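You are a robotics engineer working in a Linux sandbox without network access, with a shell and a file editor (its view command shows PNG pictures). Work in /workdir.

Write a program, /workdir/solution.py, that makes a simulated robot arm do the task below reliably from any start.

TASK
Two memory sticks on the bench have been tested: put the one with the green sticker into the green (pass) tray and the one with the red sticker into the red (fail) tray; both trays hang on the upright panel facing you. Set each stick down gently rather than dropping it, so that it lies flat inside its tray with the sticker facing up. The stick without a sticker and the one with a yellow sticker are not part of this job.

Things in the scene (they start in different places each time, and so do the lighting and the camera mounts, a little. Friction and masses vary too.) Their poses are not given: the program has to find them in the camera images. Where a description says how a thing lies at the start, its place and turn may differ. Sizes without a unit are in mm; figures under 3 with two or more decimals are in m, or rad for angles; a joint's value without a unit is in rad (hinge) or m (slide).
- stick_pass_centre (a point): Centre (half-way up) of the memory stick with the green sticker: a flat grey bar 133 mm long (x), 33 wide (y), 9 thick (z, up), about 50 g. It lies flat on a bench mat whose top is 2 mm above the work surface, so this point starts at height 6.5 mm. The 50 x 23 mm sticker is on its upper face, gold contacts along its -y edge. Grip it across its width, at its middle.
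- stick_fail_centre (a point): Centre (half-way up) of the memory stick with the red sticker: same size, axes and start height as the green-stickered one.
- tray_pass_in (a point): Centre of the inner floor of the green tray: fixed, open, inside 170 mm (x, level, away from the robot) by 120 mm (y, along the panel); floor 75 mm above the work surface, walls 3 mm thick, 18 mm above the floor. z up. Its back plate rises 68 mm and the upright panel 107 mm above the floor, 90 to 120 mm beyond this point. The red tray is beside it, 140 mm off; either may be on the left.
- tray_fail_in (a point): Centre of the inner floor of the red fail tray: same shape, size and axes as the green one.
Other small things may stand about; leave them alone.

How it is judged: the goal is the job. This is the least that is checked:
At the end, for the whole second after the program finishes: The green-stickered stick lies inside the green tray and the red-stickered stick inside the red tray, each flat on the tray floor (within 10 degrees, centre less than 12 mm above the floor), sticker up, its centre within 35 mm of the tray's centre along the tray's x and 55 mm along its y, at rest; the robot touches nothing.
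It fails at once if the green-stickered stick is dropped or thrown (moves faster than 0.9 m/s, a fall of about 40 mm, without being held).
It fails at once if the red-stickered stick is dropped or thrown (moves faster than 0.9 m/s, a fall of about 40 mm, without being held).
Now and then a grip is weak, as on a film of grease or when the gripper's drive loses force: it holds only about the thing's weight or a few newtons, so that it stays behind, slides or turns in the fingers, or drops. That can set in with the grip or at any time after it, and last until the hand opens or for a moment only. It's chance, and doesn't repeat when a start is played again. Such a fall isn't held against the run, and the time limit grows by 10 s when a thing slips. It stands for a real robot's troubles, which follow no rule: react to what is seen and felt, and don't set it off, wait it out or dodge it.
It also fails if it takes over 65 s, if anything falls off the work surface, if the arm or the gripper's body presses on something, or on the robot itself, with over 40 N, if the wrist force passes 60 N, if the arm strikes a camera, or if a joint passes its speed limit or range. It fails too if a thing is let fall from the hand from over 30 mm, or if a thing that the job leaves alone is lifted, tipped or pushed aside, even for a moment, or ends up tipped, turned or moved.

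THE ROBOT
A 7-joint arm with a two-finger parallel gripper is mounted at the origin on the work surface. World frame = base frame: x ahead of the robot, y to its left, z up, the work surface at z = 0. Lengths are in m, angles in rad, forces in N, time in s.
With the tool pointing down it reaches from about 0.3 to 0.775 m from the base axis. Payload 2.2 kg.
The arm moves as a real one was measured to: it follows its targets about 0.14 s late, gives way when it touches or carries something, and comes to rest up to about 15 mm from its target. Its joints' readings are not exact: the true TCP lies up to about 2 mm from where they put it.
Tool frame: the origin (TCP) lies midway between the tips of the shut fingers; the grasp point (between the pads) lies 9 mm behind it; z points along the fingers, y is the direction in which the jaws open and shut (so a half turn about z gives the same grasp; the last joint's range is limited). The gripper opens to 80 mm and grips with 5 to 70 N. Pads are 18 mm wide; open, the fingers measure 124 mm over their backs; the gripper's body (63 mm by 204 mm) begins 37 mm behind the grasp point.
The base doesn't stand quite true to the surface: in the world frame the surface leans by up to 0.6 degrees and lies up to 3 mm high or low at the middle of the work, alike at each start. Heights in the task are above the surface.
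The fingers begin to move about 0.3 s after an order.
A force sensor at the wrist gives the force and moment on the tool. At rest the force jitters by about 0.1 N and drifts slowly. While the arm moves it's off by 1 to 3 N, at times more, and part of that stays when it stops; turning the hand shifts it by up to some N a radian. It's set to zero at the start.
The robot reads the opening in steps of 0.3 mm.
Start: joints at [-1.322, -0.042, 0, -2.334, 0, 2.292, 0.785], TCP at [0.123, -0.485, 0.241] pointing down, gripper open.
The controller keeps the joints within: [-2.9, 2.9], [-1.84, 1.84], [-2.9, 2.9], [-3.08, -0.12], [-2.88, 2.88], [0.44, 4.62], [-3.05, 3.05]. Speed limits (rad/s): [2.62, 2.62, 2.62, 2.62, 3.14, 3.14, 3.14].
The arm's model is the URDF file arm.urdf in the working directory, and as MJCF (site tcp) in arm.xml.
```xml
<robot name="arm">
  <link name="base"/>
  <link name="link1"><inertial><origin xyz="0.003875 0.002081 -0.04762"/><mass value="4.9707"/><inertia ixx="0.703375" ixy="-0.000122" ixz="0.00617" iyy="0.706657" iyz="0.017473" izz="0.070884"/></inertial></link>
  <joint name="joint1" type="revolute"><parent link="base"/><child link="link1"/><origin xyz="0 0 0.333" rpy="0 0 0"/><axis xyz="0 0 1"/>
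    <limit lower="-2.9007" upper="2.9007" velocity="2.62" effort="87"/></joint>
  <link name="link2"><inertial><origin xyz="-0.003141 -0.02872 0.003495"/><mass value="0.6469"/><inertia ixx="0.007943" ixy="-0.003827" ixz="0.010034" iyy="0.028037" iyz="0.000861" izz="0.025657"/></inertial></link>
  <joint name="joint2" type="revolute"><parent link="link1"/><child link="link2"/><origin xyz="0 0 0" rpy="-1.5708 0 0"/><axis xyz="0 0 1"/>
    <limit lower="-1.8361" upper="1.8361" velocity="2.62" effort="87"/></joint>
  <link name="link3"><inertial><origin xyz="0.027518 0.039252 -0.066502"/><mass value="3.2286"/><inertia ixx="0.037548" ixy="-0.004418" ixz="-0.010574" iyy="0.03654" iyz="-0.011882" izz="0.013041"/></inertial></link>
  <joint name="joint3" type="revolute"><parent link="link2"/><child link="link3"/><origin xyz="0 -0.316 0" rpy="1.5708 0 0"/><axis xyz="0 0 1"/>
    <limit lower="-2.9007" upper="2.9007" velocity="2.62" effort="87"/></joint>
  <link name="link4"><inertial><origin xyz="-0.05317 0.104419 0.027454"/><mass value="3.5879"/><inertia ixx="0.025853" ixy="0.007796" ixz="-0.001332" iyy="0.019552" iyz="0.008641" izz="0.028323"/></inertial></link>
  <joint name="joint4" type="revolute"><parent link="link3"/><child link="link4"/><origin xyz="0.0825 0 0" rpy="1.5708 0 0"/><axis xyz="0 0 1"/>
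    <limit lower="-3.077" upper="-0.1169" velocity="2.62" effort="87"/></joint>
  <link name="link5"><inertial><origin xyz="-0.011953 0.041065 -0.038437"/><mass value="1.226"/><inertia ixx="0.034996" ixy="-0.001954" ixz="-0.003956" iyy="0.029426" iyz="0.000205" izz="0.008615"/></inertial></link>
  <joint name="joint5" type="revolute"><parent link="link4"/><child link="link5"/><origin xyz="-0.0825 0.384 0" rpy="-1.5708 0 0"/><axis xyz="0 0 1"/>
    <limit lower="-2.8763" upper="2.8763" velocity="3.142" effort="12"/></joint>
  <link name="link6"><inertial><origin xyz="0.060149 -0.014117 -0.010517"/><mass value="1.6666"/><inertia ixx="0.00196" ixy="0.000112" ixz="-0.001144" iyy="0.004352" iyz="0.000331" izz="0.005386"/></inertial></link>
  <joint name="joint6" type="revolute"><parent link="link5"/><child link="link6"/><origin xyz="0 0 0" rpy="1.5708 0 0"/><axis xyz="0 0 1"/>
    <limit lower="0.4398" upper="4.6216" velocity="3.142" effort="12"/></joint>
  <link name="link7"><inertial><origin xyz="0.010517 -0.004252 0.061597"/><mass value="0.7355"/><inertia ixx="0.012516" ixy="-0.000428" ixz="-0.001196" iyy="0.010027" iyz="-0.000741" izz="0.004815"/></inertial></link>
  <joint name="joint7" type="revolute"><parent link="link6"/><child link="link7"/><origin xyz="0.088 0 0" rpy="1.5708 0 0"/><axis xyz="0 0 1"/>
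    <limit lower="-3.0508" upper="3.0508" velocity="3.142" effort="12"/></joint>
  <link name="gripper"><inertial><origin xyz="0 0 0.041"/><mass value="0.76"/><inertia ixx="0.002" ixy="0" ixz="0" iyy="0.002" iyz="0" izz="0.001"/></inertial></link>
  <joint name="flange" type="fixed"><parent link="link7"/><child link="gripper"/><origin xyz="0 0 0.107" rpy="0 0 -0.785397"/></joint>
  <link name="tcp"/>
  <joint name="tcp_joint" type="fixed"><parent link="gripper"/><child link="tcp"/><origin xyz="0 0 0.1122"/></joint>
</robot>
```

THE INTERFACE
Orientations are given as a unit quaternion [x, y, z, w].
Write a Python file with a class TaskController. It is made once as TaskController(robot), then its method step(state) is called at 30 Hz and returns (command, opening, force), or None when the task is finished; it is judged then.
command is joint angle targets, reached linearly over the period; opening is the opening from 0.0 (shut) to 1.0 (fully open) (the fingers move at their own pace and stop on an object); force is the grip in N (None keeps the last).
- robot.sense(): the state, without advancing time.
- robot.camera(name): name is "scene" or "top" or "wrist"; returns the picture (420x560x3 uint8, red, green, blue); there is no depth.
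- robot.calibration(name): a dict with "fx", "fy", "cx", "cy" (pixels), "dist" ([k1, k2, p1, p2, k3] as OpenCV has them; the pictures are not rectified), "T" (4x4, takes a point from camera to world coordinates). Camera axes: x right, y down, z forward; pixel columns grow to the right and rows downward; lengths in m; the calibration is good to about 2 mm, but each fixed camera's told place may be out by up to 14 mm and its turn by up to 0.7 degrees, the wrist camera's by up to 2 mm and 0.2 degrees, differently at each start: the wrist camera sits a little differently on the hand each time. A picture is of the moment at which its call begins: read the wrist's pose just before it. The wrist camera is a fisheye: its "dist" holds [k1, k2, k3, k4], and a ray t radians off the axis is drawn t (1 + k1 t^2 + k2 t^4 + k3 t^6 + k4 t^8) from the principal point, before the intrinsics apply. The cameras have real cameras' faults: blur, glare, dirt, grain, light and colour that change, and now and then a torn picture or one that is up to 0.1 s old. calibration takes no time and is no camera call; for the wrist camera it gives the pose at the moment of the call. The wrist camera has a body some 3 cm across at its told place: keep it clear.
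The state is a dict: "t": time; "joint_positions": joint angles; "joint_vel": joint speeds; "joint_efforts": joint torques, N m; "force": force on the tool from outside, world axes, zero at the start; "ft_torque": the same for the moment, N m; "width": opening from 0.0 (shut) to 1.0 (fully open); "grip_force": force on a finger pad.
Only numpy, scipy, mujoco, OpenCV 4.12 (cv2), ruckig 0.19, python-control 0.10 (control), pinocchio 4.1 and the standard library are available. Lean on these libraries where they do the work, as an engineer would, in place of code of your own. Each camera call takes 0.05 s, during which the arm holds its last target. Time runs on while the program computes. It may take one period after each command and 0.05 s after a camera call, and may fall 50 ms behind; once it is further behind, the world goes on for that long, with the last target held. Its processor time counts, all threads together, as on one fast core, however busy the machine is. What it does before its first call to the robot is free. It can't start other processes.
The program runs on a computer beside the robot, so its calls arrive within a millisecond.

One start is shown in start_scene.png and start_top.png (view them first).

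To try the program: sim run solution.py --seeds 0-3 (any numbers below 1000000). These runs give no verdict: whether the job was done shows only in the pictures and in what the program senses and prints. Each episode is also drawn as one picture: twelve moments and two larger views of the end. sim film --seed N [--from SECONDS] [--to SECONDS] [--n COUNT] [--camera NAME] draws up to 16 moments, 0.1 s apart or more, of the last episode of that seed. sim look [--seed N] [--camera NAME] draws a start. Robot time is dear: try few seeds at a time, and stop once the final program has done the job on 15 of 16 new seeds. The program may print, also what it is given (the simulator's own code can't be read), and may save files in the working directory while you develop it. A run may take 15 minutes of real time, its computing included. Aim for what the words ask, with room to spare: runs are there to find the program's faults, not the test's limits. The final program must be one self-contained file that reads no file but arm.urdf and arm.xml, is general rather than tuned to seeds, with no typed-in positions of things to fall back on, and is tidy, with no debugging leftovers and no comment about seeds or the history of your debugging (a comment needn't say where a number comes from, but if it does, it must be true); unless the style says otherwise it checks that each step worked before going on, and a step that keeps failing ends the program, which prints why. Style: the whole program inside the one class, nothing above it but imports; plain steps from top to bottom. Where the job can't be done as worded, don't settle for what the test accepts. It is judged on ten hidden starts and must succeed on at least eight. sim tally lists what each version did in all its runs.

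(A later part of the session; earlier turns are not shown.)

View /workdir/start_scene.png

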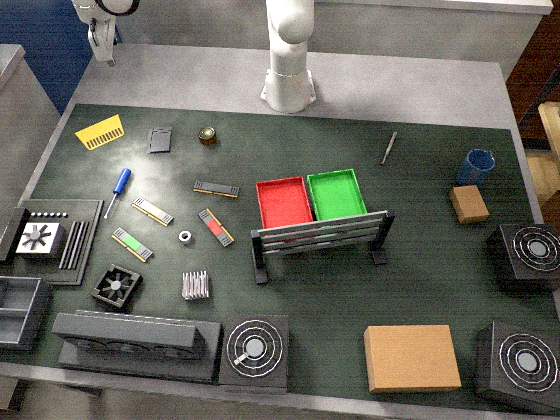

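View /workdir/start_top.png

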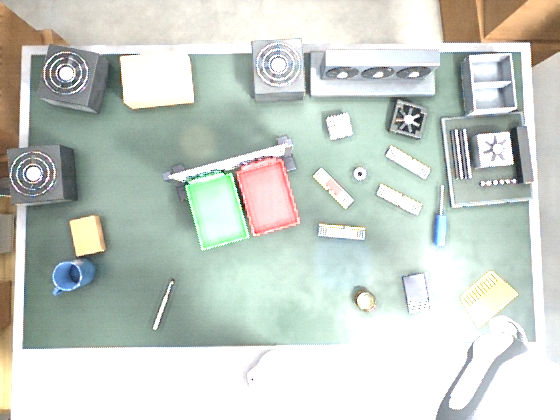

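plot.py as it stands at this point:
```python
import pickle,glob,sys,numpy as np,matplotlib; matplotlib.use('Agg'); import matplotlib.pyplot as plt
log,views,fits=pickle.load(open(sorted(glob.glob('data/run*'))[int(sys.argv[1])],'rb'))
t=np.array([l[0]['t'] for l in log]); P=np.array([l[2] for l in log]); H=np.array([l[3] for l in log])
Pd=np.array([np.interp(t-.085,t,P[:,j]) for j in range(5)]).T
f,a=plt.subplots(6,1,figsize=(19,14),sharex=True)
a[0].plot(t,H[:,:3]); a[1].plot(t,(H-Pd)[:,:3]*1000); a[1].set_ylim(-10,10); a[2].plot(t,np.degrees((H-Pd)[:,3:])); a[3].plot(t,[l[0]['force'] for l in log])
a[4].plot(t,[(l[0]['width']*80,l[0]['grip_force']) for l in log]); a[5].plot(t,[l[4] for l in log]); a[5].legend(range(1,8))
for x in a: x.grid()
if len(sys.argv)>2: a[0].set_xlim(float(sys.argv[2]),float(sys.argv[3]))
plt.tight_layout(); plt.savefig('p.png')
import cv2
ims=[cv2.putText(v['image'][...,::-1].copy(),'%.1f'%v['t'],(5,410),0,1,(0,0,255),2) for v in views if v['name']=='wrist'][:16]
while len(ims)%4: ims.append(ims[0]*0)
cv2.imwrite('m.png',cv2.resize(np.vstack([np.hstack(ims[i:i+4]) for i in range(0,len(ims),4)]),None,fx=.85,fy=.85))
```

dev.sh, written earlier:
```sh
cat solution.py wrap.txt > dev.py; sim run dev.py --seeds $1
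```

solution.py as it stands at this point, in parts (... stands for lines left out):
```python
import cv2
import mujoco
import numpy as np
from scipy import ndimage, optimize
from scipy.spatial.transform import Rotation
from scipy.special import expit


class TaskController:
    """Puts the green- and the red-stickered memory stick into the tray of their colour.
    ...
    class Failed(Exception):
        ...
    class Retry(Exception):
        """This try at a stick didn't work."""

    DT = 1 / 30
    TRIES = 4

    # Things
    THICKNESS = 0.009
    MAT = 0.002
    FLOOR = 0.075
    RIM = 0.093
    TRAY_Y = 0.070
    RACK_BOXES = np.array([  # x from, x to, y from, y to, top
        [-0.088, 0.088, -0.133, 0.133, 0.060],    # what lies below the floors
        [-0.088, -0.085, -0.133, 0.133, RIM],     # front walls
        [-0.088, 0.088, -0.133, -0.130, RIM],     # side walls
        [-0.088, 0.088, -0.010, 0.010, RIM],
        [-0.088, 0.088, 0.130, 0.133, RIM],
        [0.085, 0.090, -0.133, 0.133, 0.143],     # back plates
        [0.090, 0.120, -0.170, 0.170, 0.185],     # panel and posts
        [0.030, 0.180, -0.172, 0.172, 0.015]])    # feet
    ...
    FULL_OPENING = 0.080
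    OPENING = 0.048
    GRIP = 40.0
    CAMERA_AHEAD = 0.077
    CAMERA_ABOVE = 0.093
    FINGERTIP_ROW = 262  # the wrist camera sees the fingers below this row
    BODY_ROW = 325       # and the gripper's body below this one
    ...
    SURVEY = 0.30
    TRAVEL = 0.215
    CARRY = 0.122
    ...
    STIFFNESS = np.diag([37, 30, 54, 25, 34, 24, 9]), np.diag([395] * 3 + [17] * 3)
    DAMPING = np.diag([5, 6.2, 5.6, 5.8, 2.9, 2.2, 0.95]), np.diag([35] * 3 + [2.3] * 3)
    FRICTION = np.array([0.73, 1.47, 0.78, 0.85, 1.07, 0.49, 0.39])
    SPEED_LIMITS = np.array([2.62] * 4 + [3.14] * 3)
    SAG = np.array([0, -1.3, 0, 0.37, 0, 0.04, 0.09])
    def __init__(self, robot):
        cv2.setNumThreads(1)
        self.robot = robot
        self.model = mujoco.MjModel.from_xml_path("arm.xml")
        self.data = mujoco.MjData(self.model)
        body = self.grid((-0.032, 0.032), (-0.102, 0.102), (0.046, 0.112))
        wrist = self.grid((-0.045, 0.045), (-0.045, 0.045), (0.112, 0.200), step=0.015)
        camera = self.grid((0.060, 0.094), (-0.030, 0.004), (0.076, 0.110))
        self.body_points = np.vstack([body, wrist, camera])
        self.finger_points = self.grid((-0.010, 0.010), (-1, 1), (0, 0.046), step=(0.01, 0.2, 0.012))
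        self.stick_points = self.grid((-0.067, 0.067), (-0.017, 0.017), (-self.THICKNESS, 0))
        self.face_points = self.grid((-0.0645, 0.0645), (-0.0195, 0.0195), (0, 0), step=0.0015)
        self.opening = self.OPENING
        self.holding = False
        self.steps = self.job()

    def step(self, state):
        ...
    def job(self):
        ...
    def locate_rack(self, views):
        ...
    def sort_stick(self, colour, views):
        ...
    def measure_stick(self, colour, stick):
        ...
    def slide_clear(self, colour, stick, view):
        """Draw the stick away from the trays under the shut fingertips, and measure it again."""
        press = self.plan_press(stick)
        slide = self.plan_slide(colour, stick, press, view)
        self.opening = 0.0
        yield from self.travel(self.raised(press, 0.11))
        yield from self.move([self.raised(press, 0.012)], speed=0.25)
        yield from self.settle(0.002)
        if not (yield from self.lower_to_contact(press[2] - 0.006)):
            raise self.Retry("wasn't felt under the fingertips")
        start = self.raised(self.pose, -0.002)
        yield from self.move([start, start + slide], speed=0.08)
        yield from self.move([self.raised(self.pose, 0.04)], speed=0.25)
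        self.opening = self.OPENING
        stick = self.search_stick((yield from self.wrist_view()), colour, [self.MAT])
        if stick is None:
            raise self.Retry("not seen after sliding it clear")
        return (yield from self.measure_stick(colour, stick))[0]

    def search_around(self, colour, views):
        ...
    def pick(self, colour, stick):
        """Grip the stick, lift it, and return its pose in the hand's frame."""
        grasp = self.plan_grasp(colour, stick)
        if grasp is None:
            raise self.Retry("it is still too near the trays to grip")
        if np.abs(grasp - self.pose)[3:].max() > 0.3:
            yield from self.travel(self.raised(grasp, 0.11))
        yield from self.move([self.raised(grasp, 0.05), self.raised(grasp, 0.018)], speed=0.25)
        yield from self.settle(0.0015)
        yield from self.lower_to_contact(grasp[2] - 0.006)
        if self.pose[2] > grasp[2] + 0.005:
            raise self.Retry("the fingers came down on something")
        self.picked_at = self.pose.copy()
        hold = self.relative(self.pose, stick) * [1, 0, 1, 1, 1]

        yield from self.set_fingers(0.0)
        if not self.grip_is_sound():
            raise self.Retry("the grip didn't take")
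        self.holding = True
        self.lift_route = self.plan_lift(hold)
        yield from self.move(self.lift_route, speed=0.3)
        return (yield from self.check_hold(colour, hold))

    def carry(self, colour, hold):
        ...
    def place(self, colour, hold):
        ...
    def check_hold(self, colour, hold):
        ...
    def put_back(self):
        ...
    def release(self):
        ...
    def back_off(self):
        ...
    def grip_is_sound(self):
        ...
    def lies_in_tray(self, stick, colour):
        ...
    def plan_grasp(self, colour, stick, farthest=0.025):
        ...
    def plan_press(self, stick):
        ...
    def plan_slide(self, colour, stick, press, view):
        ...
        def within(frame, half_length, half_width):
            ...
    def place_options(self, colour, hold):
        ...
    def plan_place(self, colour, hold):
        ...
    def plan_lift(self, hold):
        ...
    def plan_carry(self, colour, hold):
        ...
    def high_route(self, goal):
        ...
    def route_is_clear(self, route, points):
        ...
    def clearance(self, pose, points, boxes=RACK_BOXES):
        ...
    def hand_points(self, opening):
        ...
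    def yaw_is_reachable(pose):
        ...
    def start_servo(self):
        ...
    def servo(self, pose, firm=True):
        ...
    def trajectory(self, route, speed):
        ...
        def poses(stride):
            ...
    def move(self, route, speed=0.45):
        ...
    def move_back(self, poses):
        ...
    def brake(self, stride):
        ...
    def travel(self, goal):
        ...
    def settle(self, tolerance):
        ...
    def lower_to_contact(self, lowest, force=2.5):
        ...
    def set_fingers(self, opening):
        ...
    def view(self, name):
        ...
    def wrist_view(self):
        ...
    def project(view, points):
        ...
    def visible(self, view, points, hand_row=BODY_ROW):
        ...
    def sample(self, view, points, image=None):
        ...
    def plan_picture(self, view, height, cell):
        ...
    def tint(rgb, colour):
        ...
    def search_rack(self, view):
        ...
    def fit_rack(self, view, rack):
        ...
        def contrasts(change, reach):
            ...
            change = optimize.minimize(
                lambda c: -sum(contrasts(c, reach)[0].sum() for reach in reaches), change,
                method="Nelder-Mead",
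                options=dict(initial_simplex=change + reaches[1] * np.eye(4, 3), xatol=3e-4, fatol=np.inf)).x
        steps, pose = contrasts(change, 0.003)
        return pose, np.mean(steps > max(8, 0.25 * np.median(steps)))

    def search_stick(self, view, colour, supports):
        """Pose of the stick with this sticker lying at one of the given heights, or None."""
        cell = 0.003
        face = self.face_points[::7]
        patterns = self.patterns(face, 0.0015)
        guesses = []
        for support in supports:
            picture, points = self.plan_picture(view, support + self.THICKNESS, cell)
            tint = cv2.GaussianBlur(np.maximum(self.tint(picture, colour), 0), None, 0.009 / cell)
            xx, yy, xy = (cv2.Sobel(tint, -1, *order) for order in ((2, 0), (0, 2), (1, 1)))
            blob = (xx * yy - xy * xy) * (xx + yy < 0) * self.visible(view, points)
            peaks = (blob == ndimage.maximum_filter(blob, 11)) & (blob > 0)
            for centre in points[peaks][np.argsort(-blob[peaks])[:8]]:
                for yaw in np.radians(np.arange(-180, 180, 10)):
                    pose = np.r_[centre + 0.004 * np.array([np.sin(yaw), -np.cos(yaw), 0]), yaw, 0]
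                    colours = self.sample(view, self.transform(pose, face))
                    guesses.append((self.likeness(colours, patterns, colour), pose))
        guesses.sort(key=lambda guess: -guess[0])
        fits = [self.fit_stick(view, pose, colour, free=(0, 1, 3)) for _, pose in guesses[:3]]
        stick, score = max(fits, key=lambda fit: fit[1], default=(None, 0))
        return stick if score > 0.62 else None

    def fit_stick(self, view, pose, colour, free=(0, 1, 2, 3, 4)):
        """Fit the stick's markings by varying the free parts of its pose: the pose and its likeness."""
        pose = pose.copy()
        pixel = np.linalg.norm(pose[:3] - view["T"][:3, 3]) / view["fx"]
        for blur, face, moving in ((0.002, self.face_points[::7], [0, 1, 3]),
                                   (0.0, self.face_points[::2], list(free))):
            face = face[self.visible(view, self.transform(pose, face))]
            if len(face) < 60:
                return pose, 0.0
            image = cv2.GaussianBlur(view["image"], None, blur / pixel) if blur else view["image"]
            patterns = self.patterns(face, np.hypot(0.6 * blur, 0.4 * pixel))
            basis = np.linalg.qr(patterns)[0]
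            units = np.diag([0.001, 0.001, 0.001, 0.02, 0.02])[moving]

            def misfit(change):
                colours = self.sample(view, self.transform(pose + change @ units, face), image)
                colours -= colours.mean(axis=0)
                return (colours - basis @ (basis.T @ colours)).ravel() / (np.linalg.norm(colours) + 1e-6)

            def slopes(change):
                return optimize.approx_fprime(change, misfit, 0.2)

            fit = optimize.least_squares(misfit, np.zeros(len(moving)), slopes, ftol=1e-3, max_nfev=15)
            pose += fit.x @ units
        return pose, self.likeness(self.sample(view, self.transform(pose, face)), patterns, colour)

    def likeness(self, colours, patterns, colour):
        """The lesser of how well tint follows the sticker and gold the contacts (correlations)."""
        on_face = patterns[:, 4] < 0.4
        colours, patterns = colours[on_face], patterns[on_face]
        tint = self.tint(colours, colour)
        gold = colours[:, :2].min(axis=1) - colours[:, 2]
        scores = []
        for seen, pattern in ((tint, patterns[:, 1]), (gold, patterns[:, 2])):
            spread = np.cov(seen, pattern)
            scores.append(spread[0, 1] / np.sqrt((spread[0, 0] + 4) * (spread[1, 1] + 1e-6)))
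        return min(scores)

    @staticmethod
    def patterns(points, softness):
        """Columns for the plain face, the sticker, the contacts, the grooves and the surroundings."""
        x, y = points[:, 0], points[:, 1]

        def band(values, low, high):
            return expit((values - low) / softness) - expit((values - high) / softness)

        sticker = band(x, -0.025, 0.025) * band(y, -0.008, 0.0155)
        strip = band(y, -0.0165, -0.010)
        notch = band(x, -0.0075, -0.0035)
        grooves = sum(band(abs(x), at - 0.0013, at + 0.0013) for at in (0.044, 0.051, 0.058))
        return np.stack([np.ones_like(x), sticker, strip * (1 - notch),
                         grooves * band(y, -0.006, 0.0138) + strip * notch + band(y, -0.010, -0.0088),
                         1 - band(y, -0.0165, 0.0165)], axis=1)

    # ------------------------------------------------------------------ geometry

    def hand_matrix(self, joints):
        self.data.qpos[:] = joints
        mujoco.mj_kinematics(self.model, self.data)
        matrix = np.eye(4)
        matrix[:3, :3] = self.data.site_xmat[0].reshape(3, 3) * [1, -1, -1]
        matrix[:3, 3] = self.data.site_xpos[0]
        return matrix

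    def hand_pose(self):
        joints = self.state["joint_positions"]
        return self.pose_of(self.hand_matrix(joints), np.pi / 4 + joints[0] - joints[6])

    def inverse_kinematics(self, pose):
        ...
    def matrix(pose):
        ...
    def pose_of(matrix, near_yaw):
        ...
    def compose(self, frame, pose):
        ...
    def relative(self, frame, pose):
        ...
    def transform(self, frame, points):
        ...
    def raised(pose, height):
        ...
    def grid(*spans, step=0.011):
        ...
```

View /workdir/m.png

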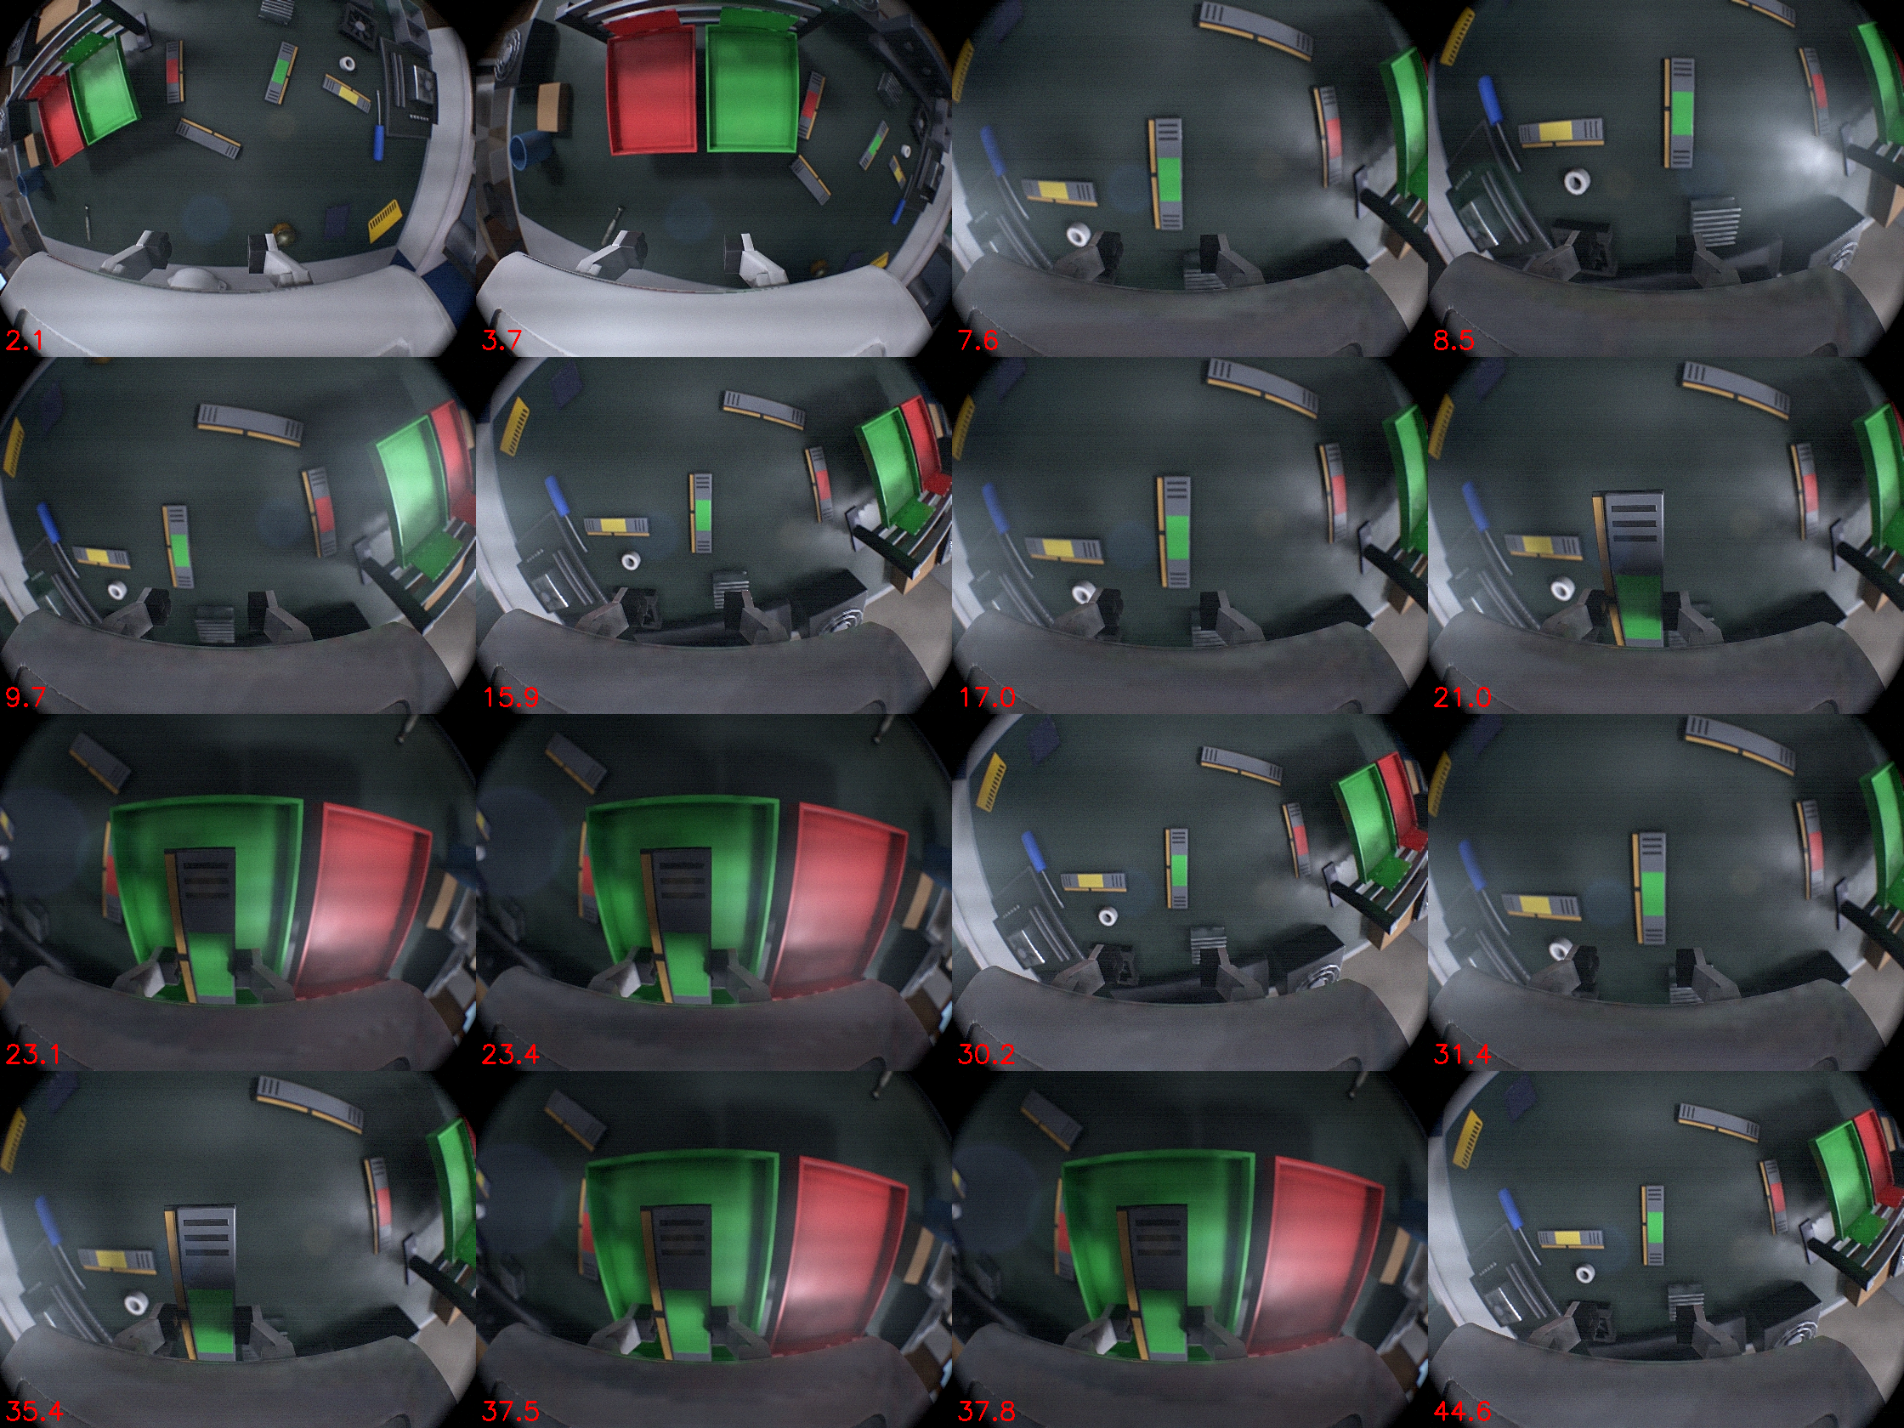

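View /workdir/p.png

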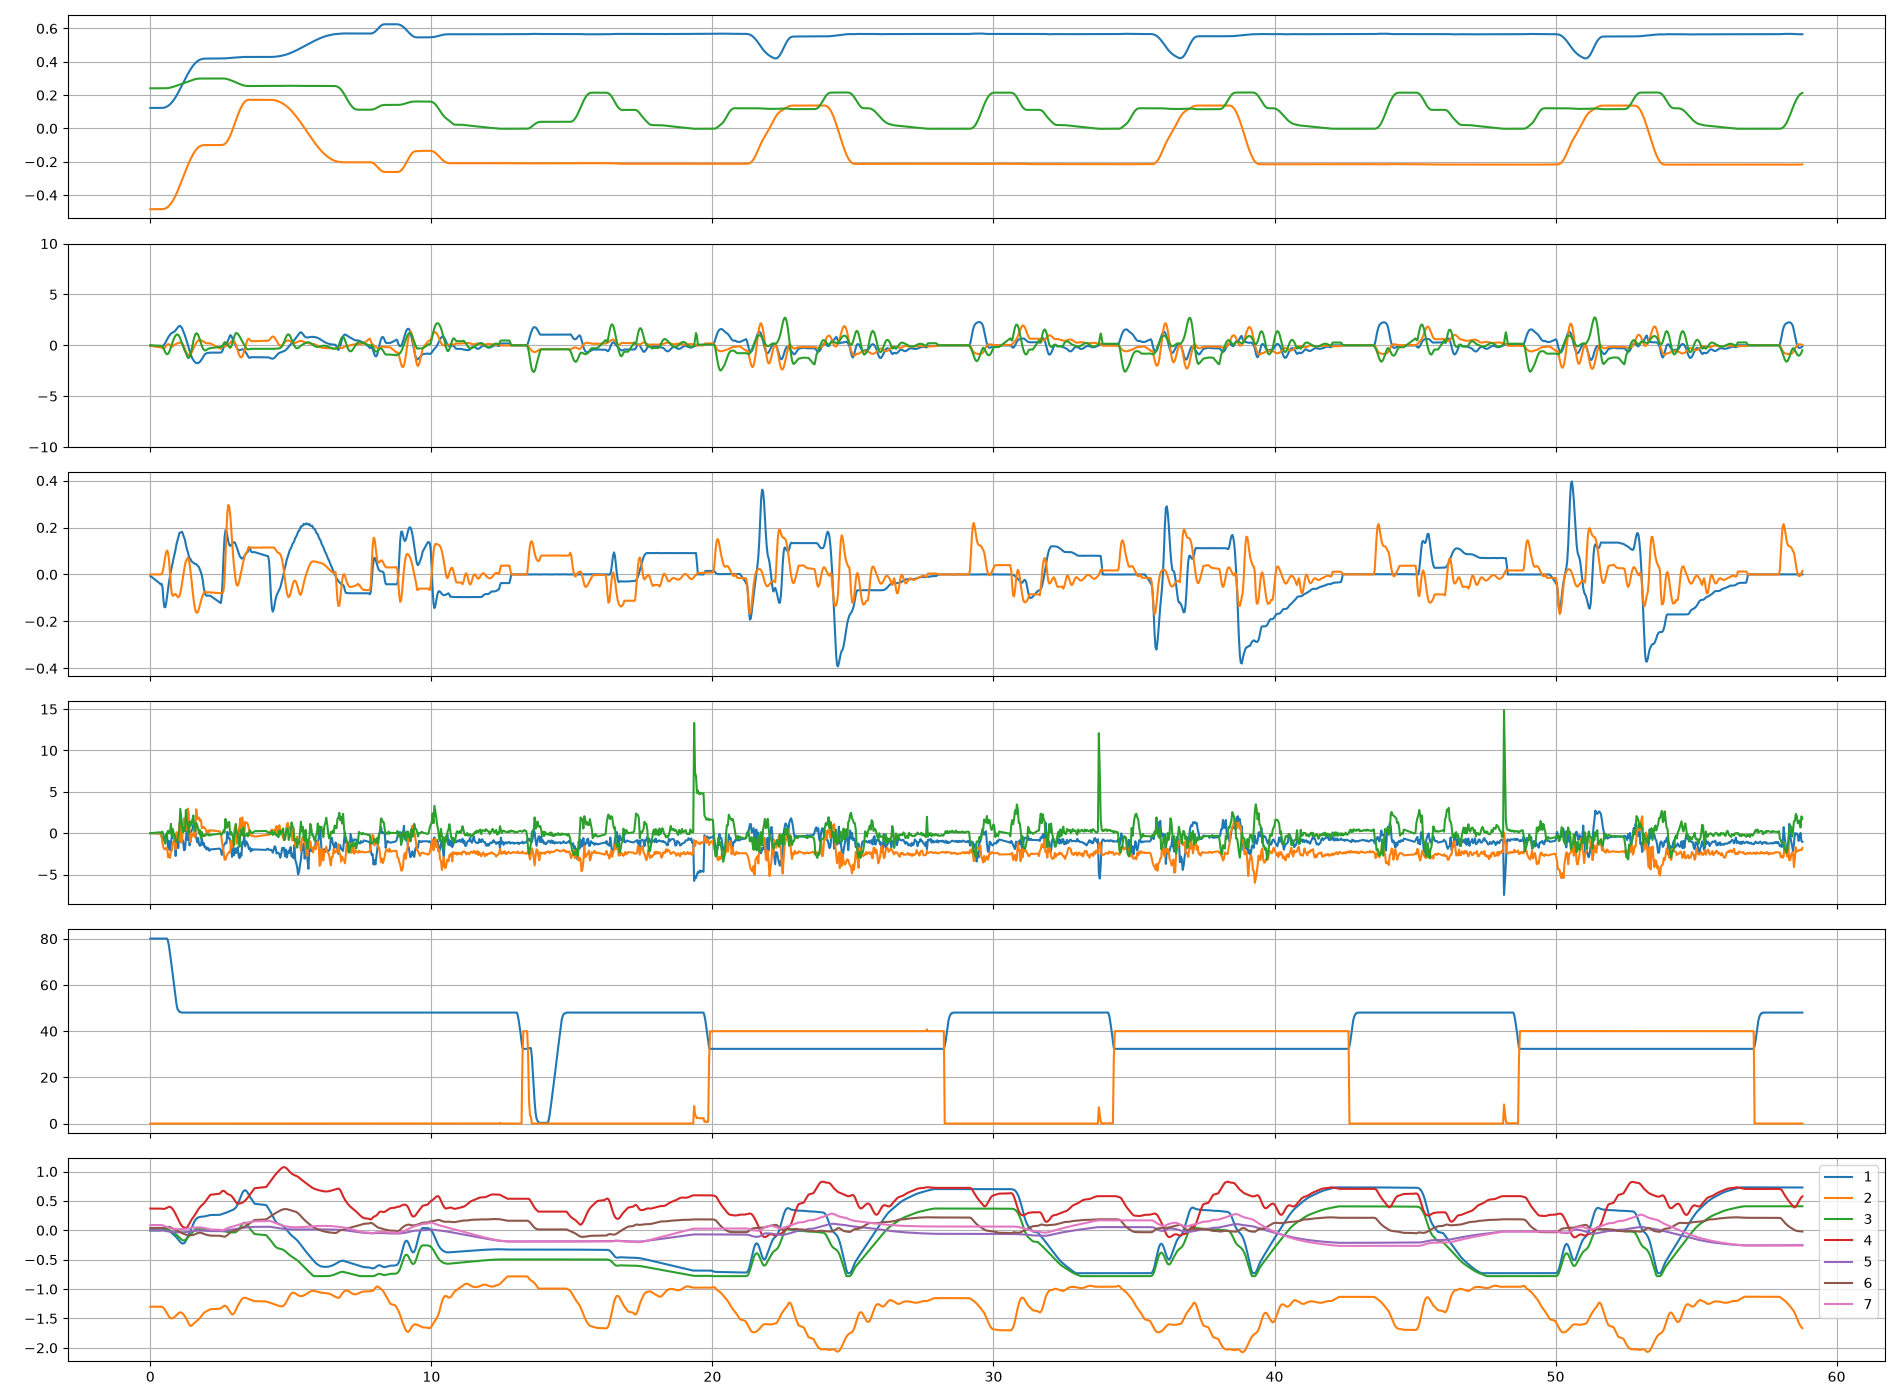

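```bash
cd /workdir; cat > e2.py <<'E'
exec(open('ed.py').read())
block('    def search_stick(','    # ------------------------------------------------------------------ geometry','''    def search_stick(self, view, colour, supports):
        """Pose of the stick with this sticker lying at one of the given heights, or None."""
        cell = 0.003
        face = self.face_points[::7]
        markings = self.markings(face, 0.0015)
        guesses = []
        for support in supports:
            picture, points = self.plan_picture(view, support + self.THICKNESS, cell)
            tint = cv2.GaussianBlur(np.maximum(self.tint(picture, colour), 0), None, 0.009 / cell)
            xx, yy, xy = (cv2.Sobel(tint, -1, *order) for order in ((2, 0), (0, 2), (1, 1)))
            blob = (xx * yy - xy * xy) * (xx + yy < 0) * self.visible(view, points)
            peaks = (blob == ndimage.maximum_filter(blob, 11)) & (blob > 0)
            for centre in points[peaks][np.argsort(-blob[peaks])[:8]]:
                for yaw in np.radians(np.arange(-180, 180, 10)):
                    pose = np.r_[centre + 0.004 * np.array([np.sin(yaw), -np.cos(yaw), 0]), yaw, 0]
                    colours = self.sample(view, self.transform(pose, face))
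                    guesses.append((self.likeness(colours, markings, colour), pose))
        guesses.sort(key=lambda guess: -guess[0])
        fits = [self.fit_stick(view, pose, colour, free=(0, 1, 3)) for _, pose in guesses[:3]]
        stick, score = max(fits, key=lambda fit: fit[1], default=(None, 0))
        return stick if score > 0.62 else None

    def fit_stick(self, view, pose, colour, free=(0, 1, 2, 3, 4)):
        """Fit the stick's markings, coarse to fine, by varying the free parts of its pose.

        Returns the pose and its likeness.
        """
        pose = pose.copy()
        pixel = np.linalg.norm(pose[:3] - view["T"][:3, 3]) / view["fx"]
        for blur, stride, moving in ((0.004, 7, (0, 1, 3)), (0.0015, 4, free), (0.0, 2, free)):
            face = self.face_points[::stride]
            face = face[self.visible(view, self.transform(pose, face))]
            if len(face) * stride < 0.4 * len(self.face_points):
                return pose, 0.0
            image = cv2.GaussianBlur(view["image"], None, blur / pixel) if blur else view["image"]
            markings = self.markings(face, np.hypot(0.6 * blur, 0.4 * pixel))[:2 if blur else 3]
            units = np.diag([0.001, 0.001, 0.001, 0.02, 0.02])[list(moving)]

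            def misfit(change):
                colours = self.sample(view, self.transform(pose + change @ units, face), image)
                seen = self.features(colours, markings, colour)
                return np.concatenate([one - marking[2] for one, marking in zip(seen, markings)] + [change / 100])

            def slopes(change):
                return optimize.approx_fprime(change, misfit, 0.2)

            pose += optimize.least_squares(misfit, np.zeros(len(moving)), slopes, ftol=1e-3, max_nfev=12).x @ units
        return pose, self.likeness(self.sample(view, self.transform(pose, face)), markings, colour)

    @staticmethod
    def markings(points, softness):
        """For the sticker, the contacts and the grooves: where to look, trends to ignore, the pattern."""
        x, y = points[:, 0], points[:, 1]

        def band(values, low, high):
            return expit((values - low) / softness) - expit((values - high) / softness)

        sticker = band(x, -0.025, 0.025) * band(y, -0.008, 0.0155)
        contacts = band(y, -0.0165, -0.010) * (1 - band(x, -0.0075, -0.0035))
        grooves = sum(band(abs(x), at - 0.0013, at + 0.0013) for at in (0.044, 0.051, 0.058))
        ends = [(x < 0), (x > 0), x * (x < 0), x * (x > 0)]
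        markings = []
        for where, trends, pattern in ((abs(y) < 0.0145, [np.ones_like(x)], sticker),
                                       (y < 0, [np.ones_like(x)], contacts),
                                       ((abs(x) > 0.037) & (abs(y - 0.004) < 0.012), ends, grooves * band(y, -0.006, 0.0138))):
            trends = linalg.orth(np.transpose(trends)[where])
            pattern = pattern[where] - trends @ (pattern[where] @ trends)
            markings.append((where, trends, pattern / (np.linalg.norm(pattern) + 1e-9)))
        return markings

    def features(self, colours, markings, colour):
        """Tint, goldenness and darkness, each freed of shading and scaled like its marking's pattern."""
        light = colours.mean(axis=1) + 15
        gold = colours[:, :2].min(axis=1) - colours[:, 2]
        features = []
        for seen, (where, trends, _) in zip((self.tint(colours, colour) / light, gold / light, -np.log(light)), markings):
            seen = seen[where] - trends @ (seen[where] @ trends)
            features.append(seen / np.sqrt(seen @ seen + len(seen) * 0.01 ** 2 + 1e-9))
        return features

    def likeness(self, colours, markings, colour):
        """The lesser of the correlations of tint with the sticker and of gold with the contacts."""
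        tint, gold = self.features(colours, markings[:2], colour)
        return min(tint @ markings[0][2], gold @ markings[1][2])

''')
rep("from scipy import ndimage","from scipy import linalg, ndimage")
rep("(-0.0195, 0.0195), (0, 0), step=0.0015)\n","(-0.0225, 0.0165), (0, 0), step=0.0015)\n        self.face_points[self.face_points[:, 1] < -0.0095, 2] = -self.CONTACTS_DEPTH\n")
rep("    MAT = 0.002\n","    CONTACTS_DEPTH = 0.003  # below the upper face\n    MAT = 0.002\n")
save()
E
python3 e2.py; cat > off4.py <<'E'
import pickle,glob,numpy as np,sys,time
from solution import TaskController as TC
np.set_printoptions(precision=1,suppress=True,linewidth=200)
rng=np.random.default_rng(0)
for dep in map(float,sys.argv[1].split(',')):
  TC.CONTACTS_DEPTH=dep; c=TC(None); S=[]
  for f in sorted(glob.glob('data/run*'))[int(sys.argv[2]):]:
    log,_,fits=pickle.load(open(f,'rb'))
    for v,p,(r,s) in fits:
        v=dict(v,image=v['image'].astype('f4')); hand=abs(p[0])<.1
        t=time.time(); R=[c.fit_stick(v,p,col) for col in('green','red')]; k=int(R[1][1]>R[0][1]); r,s=R[k]; t=time.time()-t
        Q=np.array([c.fit_stick(v,r+rng.uniform(-1,1,5)*[.008,.008*(1-.6*hand),.004,.08*(1-.6*hand),.12],('green','red')[k])[0]-r for i in range(4)])*[1e3,1e3,1e3,57,57]
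        S.append(s)
        if len(sys.argv)>3: print('hand' if hand else 'free',r*[1e3,1e3,1e3,57,57],round(s,2),round(R[1-k][1],2),abs(Q).max(0),round(t/2,2))
  print(dep,np.mean(S))
E
OMP_NUM_THREADS=1 python3 off4.py .003 0 v;OMP_NUM_THREADS=1 python3 off4.py 0,.0015,.0045 0
```

```text
free [451.5 -65.5  10.   20.8  -0.5] 0.9 0.34 [0.  0.  0.1 0.  0.1] 0.17
hand [  -2.8    2.     8.  -178.5    0.9] 0.94 0.0 [0.6 0.1 0.3 0.1 0.6] 0.11
hand [  -2.4    1.9    8.3 -178.5    0.6] 0.95 0.0 [0.6 0.2 0.5 0.4 1.4] 0.07
free [517.6 251.1  85.4  23.6  -0.4] 0.93 0.68 [0.  0.  0.1 0.  0. ] 0.11
free [ 482.6 -357.6   11.2  -25.7    0.7] 0.93 0.32 [0.1 0.1 0.5 0.1 0.4] 0.12
hand [  -0.4    2.     9.2 -178.3   -0.9] 0.95 0.0 [0.4 0.1 0.4 0.4 1.5] 0.07
hand [   0.1    2.1    8.9 -178.7    0.3] 0.93 0.64 [0.6 0.1 0.4 0.4 1.7] 0.13
free [459.  381.   86.1  24.9  -0.8] 0.95 0.72 [0.1 0.  0.3 0.  0.2] 0.13
free [ 520.1  -21.2   13.  -133.1   -0.2] 0.95 -0.97 [0.  0.  0.3 0.1 0.3] 0.07
hand [  19.9    0.3   11.3 -179.9   -2. ] 0.86 -0.71 [0.8 0.1 0.3 0.1 0.7] 0.09
hand [  20.1   -0.2   12.3 -179.9   -1.6] 0.95 -0.26 [1.3 0.8 2.7 1.1 3.5] 0.1
free [499.4 250.8  85.8  23.5  -0.5] 0.96 0.49 [0. 0. 0. 0. 0.] 0.09
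free [ 640.5 -147.1   13.  -179.    -1.2] 0.92 0.08 [0.1 0.  0.6 0.  0.4] 0.1
hand [   0.9   -0.4   11.9 -358.5   -2.3] 0.88 -0.68 [0.6 0.2 0.7 0.1 1.6] 0.09
hand [   0.9   -0.3   12.5 -358.3   -0.4] 0.92 0.53 [0.1 0.  0.8 0.1 0.9] 0.12
free [ 556.   122.9   84.6 -155.     0.7] 0.94 -0.29 [0.1 0.  0.2 0.  0.2] 0.1
free [ 566.2 -211.5   10.4  -16.2    0.1] 0.91 -0.14 [0.  0.  0.1 0.  0.1] 0.12
free [ 567.2 -212.1   11.1  -16.5   -0.2] 0.95 -0.24 [0.1 0.1 0.1 0.1 0.6] 0.11
free [ 565.  -209.9   13.2  -16.7    1.3] 0.86 0.26 [0.2 0.3 0.7 0.1 0.3] 0.11
free [ 567.3 -212.7   10.1  -16.6   -0. ] 0.93 -0.33 [0.  0.1 0.3 0.1 0.2] 0.1
hand [  -0.6    3.    11.4 -178.    -2.9] 0.77 -0.65 [0.4 0.2 1.  0.4 1.2] 0.09
hand [  -2.1    4.1    8.6 -178.2   -0.9] 0.88 0.57 [1.3 0.6 1.2 0.5 1.4] 0.1
hand [  -3.7    4.7    6.9 -178.3   -1.6] 0.89 0.55 [2.9 1.  3.2 0.7 1.7] 0.11
free [ 566.7 -215.5    8.4  -16.6   -1.6] 0.93 -0.31 [0.  0.  0.1 0.  0.1] 0.11
hand [  -0.8    3.1   11.  -177.6   -3.6] 0.79 -0.68 [0.2 0.  0.5 0.4 1.1] 0.1
hand [  -0.7    3.5   10.1 -177.8   -1.1] 0.86 0.58 [1.7 0.5 1.2 0.4 2.5] 0.14
hand [  -1.4    3.7    9.5 -178.3   -0.9] 0.89 0.56 [0.2 0.2 0.2 0.3 1. ] 0.13
free [ 565.8 -217.7    8.7  -16.6   -1.5] 0.93 0.04 [0.  0.  0.2 0.  0.1] 0.16
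hand [  -0.9    3.5   10.5 -177.8   -3. ] 0.81 -0.67 [0.2 0.3 0.6 0.8 1.9] 0.11
hand [  -0.8    3.4   10.9 -177.7   -2.3] 0.87 0.54 [3.7 1.4 4.7 0.6 2. ] 0.11
hand [  -3.9    4.9    6.7 -178.6   -1.2] 0.9 0.54 [0.4 0.1 0.3 0.5 1.5] 0.11
0.003 0.9042092732808277
0.0 0.9179427778102031
0.0015 0.9151197121162362
0.0045 0.8826335006500883
```

```bash
cd /workdir; cat > e3.py <<'E'
exec(open('ed.py').read())
rep('''        tint, gold = self.features(colours, markings[:2], colour)
''','''        where, _, pattern = markings[0]
        sticker = colours[where][pattern >= pattern.max() / 2].mean(axis=0)
        if self.tint(sticker, colour) < 0.06 * sticker.mean():
            return 0.0
        tint, gold = self.features(colours, markings[:2], colour)
''')
rep("lower_to_contact(grasp[2] - 0.006)","lower_to_contact(grasp[2] - 0.008)")
rep("lower_to_contact(press[2] - 0.006)","lower_to_contact(press[2] - 0.008)")
rep("self.raised(grasp, 0.018)","self.raised(grasp, 0.014)")
rep("CONTACTS_DEPTH = 0.003","CONTACTS_DEPTH = 0.001")
save()
E
python3 e3.py; OMP_NUM_THREADS=1 python3 off4.py 0,.001 0 v
```

```bash
cd /workdir; sh dev.sh 138; python3 plot.py -1
```

```text
free [451.5 -65.3   9.5  20.7  -0.9] 0.93 0.0 [0. 0. 0. 0. 0.] 0.16
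hand [  -3.5    2.5    4.4 -179.1    4.1] 0.94 0.0 [1.7 0.6 2.  0.4 2.5] 0.07
hand [  -2.5    2.5    5.  -179.1    3.8] 0.94 0.0 [0.9 0.3 0.8 0.5 2. ] 0.1
free [517.9 251.2  84.4  23.6  -1. ] 0.95 0.0 [0.1 0.  0.3 0.  0.2] 0.12
free [ 482.8 -357.5   10.6  -25.6    0.3] 0.95 0.0 [0.  0.  0.2 0.  0.1] 0.12
hand [  -1.2    2.6    5.  -179.3    2.6] 0.95 0.0 [3.6 1.9 5.4 0.6 3.4] 0.08
hand [   0.2    2.4    6.4 -179.1    3.2] 0.92 0.0 [3.  0.6 2.3 0.7 5.6] 0.14
free [456.7 380.5  89.1  24.4   5.9] 0.96 0.0 [2.  0.1 6.  0.1 2. ] 0.14
free [ 520.2  -21.3   12.6 -133.    -0.6] 0.96 0.0 [0.  0.  0.1 0.  0.1] 0.08
hand [  18.7    0.3    9.5 -179.6   -2.1] 0.89 0.0 [0.1 0.1 0.4 0.1 0.5] 0.1
hand [  18.8   -0.     9.9 -179.1   -3.1] 0.96 0.0 [1.2 0.2 1.5 0.9 3.4] 0.12
free [499.3 250.9  85.3  23.5  -1. ] 0.95 0.0 [0.  0.  0.1 0.  0. ] 0.13
free [ 640.5 -147.1   12.8 -179.    -1.1] 0.91 0.0 [0.2 0.  0.9 0.  0.6] 0.12
hand [  -1.7   -0.3    6.3 -358.3   -5.1] 0.87 0.0 [2.2 0.2 2.4 0.4 7.1] 0.12
hand [   1.3   -0.3    9.9 -358.4   -4.5] 0.92 0.0 [0.2 0.1 0.2 0.1 0.9] 0.13
free [ 556.2  123.    84.  -154.9    1.2] 0.92 0.0 [0.  0.  0.1 0.  0.1] 0.13
free [ 566.4 -211.5    9.4  -16.1   -0.6] 0.92 0.0 [0.  0.  0.1 0.  0. ] 0.13
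free [ 567.4 -212.1   11.2  -16.4    0.7] 0.94 0.0 [0.2 0.1 0.1 0.1 1. ] 0.13
free [ 565.3 -209.9   12.3  -16.6    0.8] 0.91 0.0 [0.1 0.2 0.4 0.  0.2] 0.12
free [ 567.5 -212.6    9.3  -16.4   -0.6] 0.94 0.0 [0.1 0.1 0.4 0.1 0.3] 0.09
hand [   0.1    3.4    8.1 -180.     4. ] 0.81 0.0 [3.  0.5 2.  2.1 8. ] 0.13
hand [  -4.     5.2    3.7 -179.8    2.9] 0.92 0.0 [2.  0.4 1.1 1.7 5.2] 0.14
hand [  -3.6    4.7    4.7 -179.6    2.2] 0.93 0.0 [1.4 1.1 2.7 1.4 4.1] 0.11
free [ 566.7 -215.3    8.3  -16.4   -1.7] 0.94 0.0 [0.  0.1 0.1 0.  0.1] 0.11
hand [  -1.4    3.8    7.4 -179.6    1. ] 0.81 0.0 [1.3 0.6 1.7 1.7 4.5] 0.1
hand [  -4.     5.2    3.6 -180.1    3.2] 0.93 0.0 [2.1 0.9 2.1 1.7 5.3] 0.11
hand [  -3.9    5.     4.2 -179.2    1.9] 0.92 0.0 [3.3 1.3 3.7 1.  5. ] 0.12
free [ 565.8 -217.7    8.3  -16.5   -1.7] 0.94 0.0 [0.  0.  0.1 0.  0.1] 0.14
hand [  -0.     3.5    8.3 -179.8    2.7] 0.8 0.0 [3.2 0.9 2.8 1.6 6.1] 0.14
hand [  -3.5    5.     4.  -179.4    2.7] 0.91 0.0 [3.9 1.5 4.9 0.7 2.3] 0.12
hand [  -3.3    4.9    4.4 -179.6    2.6] 0.93 0.0 [4.  1.3 3.8 1.6 6.5] 0.13
0.0 0.9179427778102031
free [451.6 -65.4   9.3  20.8  -1.1] 0.92 0.0 [0.  0.  0.1 0.  0. ] 0.13
hand [  -3.8    2.5    4.9 -178.8    2.9] 0.95 0.0 [0.7 0.3 1.3 0.3 0.7] 0.06
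hand [  -2.6    2.4    5.6 -178.9    3. ] 0.95 0.0 [0.6 0.2 0.6 0.5 1.7] 0.1
free [517.7 251.1  85.   23.6  -0.7] 0.95 0.0 [0.1 0.  0.2 0.  0.2] 0.15
free [ 482.7 -357.5   10.6  -25.6    0.4] 0.94 0.0 [0.  0.  0.2 0.  0.1] 0.14
hand [  -0.4    2.3    6.7 -179.1    1.5] 0.95 0.0 [1.6 0.8 2.3 0.6 2. ] 0.06
hand [   0.1    2.3    7.1 -178.8    2. ] 0.93 0.0 [0.5 0.  0.2 0.4 1.9] 0.11
free [458.9 381.   86.1  24.9  -0.8] 0.95 0.0 [0.  0.  0.1 0.  0.1] 0.18
free [ 520.2  -21.2   12.7 -133.    -0.6] 0.96 0.0 [0.1 0.  0.2 0.  0.1] 0.07
hand [  18.9    0.2   10.4 -179.8   -1.7] 0.89 0.0 [0.1 0.1 0.4 0.1 0.5] 0.1
hand [  18.9    0.1   10.  -179.3   -2.9] 0.96 0.0 [1.1 0.3 1.4 1.  3.5] 0.1
free [499.4 250.9  85.5  23.5  -0.7] 0.95 0.0 [0.  0.  0.1 0.  0.1] 0.14
free [ 640.5 -147.1   12.9 -179.    -1.1] 0.91 0.0 [0.1 0.  0.4 0.  0.3] 0.12
hand [   1.3   -0.2   10.2 -358.8   -5. ] 0.86 0.0 [3.5 0.2 3.6 0.6 1.1] 0.13
hand [   1.1   -0.3   10.3 -358.4   -3.5] 0.92 0.0 [0.2 0.  0.9 0.1 1.3] 0.12
free [ 556.1  123.    84.2 -154.9    1. ] 0.93 0.0 [0. 0. 0. 0. 0.] 0.11
free [ 566.3 -211.5    9.6  -16.1   -0.5] 0.92 0.0 [0.  0.  0.1 0.  0.1] 0.14
free [ 567.3 -212.1   11.   -16.4    0. ] 0.95 0.0 [0.1 0.1 0.2 0.  0.6] 0.1
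free [ 565.4 -210.2   11.8  -16.4    0.6] 0.9 0.0 [0.4 0.6 1.3 0.2 0.6] 0.16
free [ 567.5 -212.6    9.5  -16.5   -0.4] 0.94 0.0 [0.1 0.  0.4 0.1 0.3] 0.15
hand [  -0.2    3.2    9.3 -178.9    1.6] 0.8 0.0 [0.8 0.1 0.9 1.  4.4] 0.09
hand [  -2.2    4.1    7.2 -178.6    0.6] 0.9 0.0 [3.1 1.2 3.7 0.5 2.2] 0.13
hand [  -3.9    4.7    5.5 -179.3    0.5] 0.93 0.0 [1.  0.9 2.5 0.6 2. ] 0.12
free [ 566.7 -215.4    8.1  -16.5   -1.9] 0.94 0.0 [0.1 0.  0.3 0.  0.2] 0.13
hand [  -0.3    3.4    9.2 -179.     1.4] 0.8 0.0 [0.8 0.2 0.5 0.9 3.3] 0.1
hand [  -3.4    4.8    5.6 -179.1    1.1] 0.91 0.0 [1.6 0.6 1.8 1.3 3.8] 0.15
hand [  -3.7    4.5    6.1 -179.4    0.7] 0.92 0.0 [1.4 0.9 2.5 0.6 1.7] 0.11
free [ 565.8 -217.7    8.3  -16.5   -1.7] 0.94 0.0 [0. 0. 0. 0. 0.] 0.14
hand [  -0.1    3.5    8.8 -179.2    2.2] 0.79 0.0 [3.  0.8 2.5 1.  4.5] 0.12
hand [  -1.9    4.4    6.6 -178.7    0.6] 0.91 0.0 [3.2 1.2 3.4 0.3 1.6] 0.16
hand [  -0.9    3.4    9.1 -178.4    0.2] 0.9 0.0 [4.6 1.9 5.6 1.1 1.7] 0.19
0.001 0.9156615793424637
```

```text
seed 138: ran (52.4 s, 1.27 s of it while the program computed)
  peaks (forces smoothed over 0.04 s; joint_speed as a share of its limit): {'wrist_N': 9.11, 'joint_speed': 0.7}
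  printed:
    3.7 rack [0.533  0.201  0.     0.2793 0.    ] (array([0.5289, 0.2018, 0.    , 0.2932, 0.    ]), np.float64(1.0)) {'green': -0.07, 'red': 0.07}
    3.7 search green wrist [ 0.5689 -0.2041  0.011  -0.2852  0.    ]
    7.9 fit green [ 0.5689 -0.2041  0.011  -0.2852  0.    ] -> [ 0.5666 -0.2119  0.0078 -0.2787 -0.0349] 0.92
    9.9 contact True low -0.0092 at [ 0.5665 -0.2122 -0.002   2.8622  0.0003] err [0. 0. 0. 0. 0.]
    10.5 fingers 32.3 40.0 F [-0.7515 -1.151   1.3221]
    11.5 fit green [-0.     -0.      0.0097 -3.1409  0.0003] -> [-0.0003  0.0033  0.0096 -3.1275 -0.0306] 0.80
    13.6 fit green [-0.0003  0.0033  0.0096 -3.1275 -0.0306] -> [-0.0032  0.0048  0.0052 -3.1426  0.0199] 0.92
    15.4 contact True low 0.0667 at [0.5447 0.138  0.0723 3.4351 0.0198] err [0. 0. 0. 0. 0.]
    16.1 fingers 48.0 0.6 F [-0.1009 -3.3535  1.3187]
    16.9 fit green [0.5491 0.1343 0.0775 0.2925 0.0001] -> [ 0.5457  0.135   0.0826  0.3016 -0.0224] 0.95
    The green stick lies in its tray at 16.9 s.
    16.9 search red wrist [0.5747 0.0051 0.011  0.022  0.    ]
    18.3 fit red [0.5747 0.0051 0.011  0.022  0.    ] -> [ 0.5729 -0.0018  0.011   0.0242 -0.0205] 0.90
    press [ 0.5729 -0.0018  0.011  -1.0158  0.    ] stick [ 0.5729 -0.0018  0.011   0.0242  0.    ]
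    slide [ 0.0129 -0.0483  0.      0.      0.    ]
    24.8 contact True low 0.0030 at [ 0.5734 -0.0019  0.0075 -1.0151 -0.0007] err [0. 0. 0. 0. 0.]
    26.4 search red wrist [ 0.5904 -0.0459  0.011   0.0501  0.    ]
    31.4 fit red [ 0.5904 -0.0459  0.011   0.0501  0.    ] -> [ 0.5854 -0.0476  0.0099  0.0484 -0.0048] 0.93
    33.5 contact True low -0.0071 at [ 0.5856 -0.0471 -0.0017  3.1915  0.0003] err [0. 0. 0. 0. 0.]
    34.1 fingers 32.3 40.1 F [-0.5382 -1.2909  1.6329]
    35.1 fit red [ 0.0001  0.      0.0116 -3.1431  0.0003] -> [-0.0044  0.0052  0.0034 -3.1513  0.0331] 0.89
    35.5 fit red [ 0.0001  0.      0.0116 -3.1431  0.0003] -> [-0.005   0.0054  0.0026 -3.138   0.007 ] 0.90
    38.1 contact False low -0.0017 at [ 0.5854 -0.0472 -0.0015  3.1916  0.0001] err [0. 0. 0. 0. 0.]
    38.8 fingers 48.0 0.1 F [-0.4096 -2.5142  0.3451]
    The red stick, at 38.8 s: it moved in the fingers and was put back.
    39.3 fingers 48.0 0.1 F [-0.3843 -2.6666  0.5712]
    40.4 search red wrist [ 0.5855 -0.0504  0.011   0.0497  0.    ]
    41.6 fit red [ 0.5855 -0.0504  0.011   0.0497  0.    ] -> [ 0.5856 -0.0506  0.0079  0.0567 -0.0355] 0.93
    43.6 contact True low -0.0091 at [ 0.5856 -0.0504 -0.0017  3.1997  0.0001] err [0. 0. 0. 0. 0.]
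    44.2 fingers 32.3 40.1 F [-0.5732 -1.0905  1.4554]
    45.2 fit red [-0.0001  0.      0.0096 -3.143   0.0001] -> [-0.0044  0.005   0.004  -3.1451  0.007 ] 0.89
    47.4 fit red [-0.0044  0.005   0.004  -3.1451  0.007 ] -> [-0.007   0.0061  0.0009 -3.1401  0.0253] 0.91
    49.5 contact True low 0.0710 at [0.5004 0.2722 0.0733 3.4349 0.0256] err [0. 0. 0. 0. 0.]
    50.1 fingers 48.0 0.0 F [-0.3556 -1.8691  0.1488]
    51.0 fit red [ 0.5088  0.2683  0.0743  0.2948 -0.0002] -> [ 0.5017  0.2691  0.0816  0.3042 -0.0414] 0.94
    The red stick lies in its tray at 51.0 s.
    Done at 51.0 s.
seed 138 drawn, picture: /workdir/pics/film_9_138.png
1 run
```

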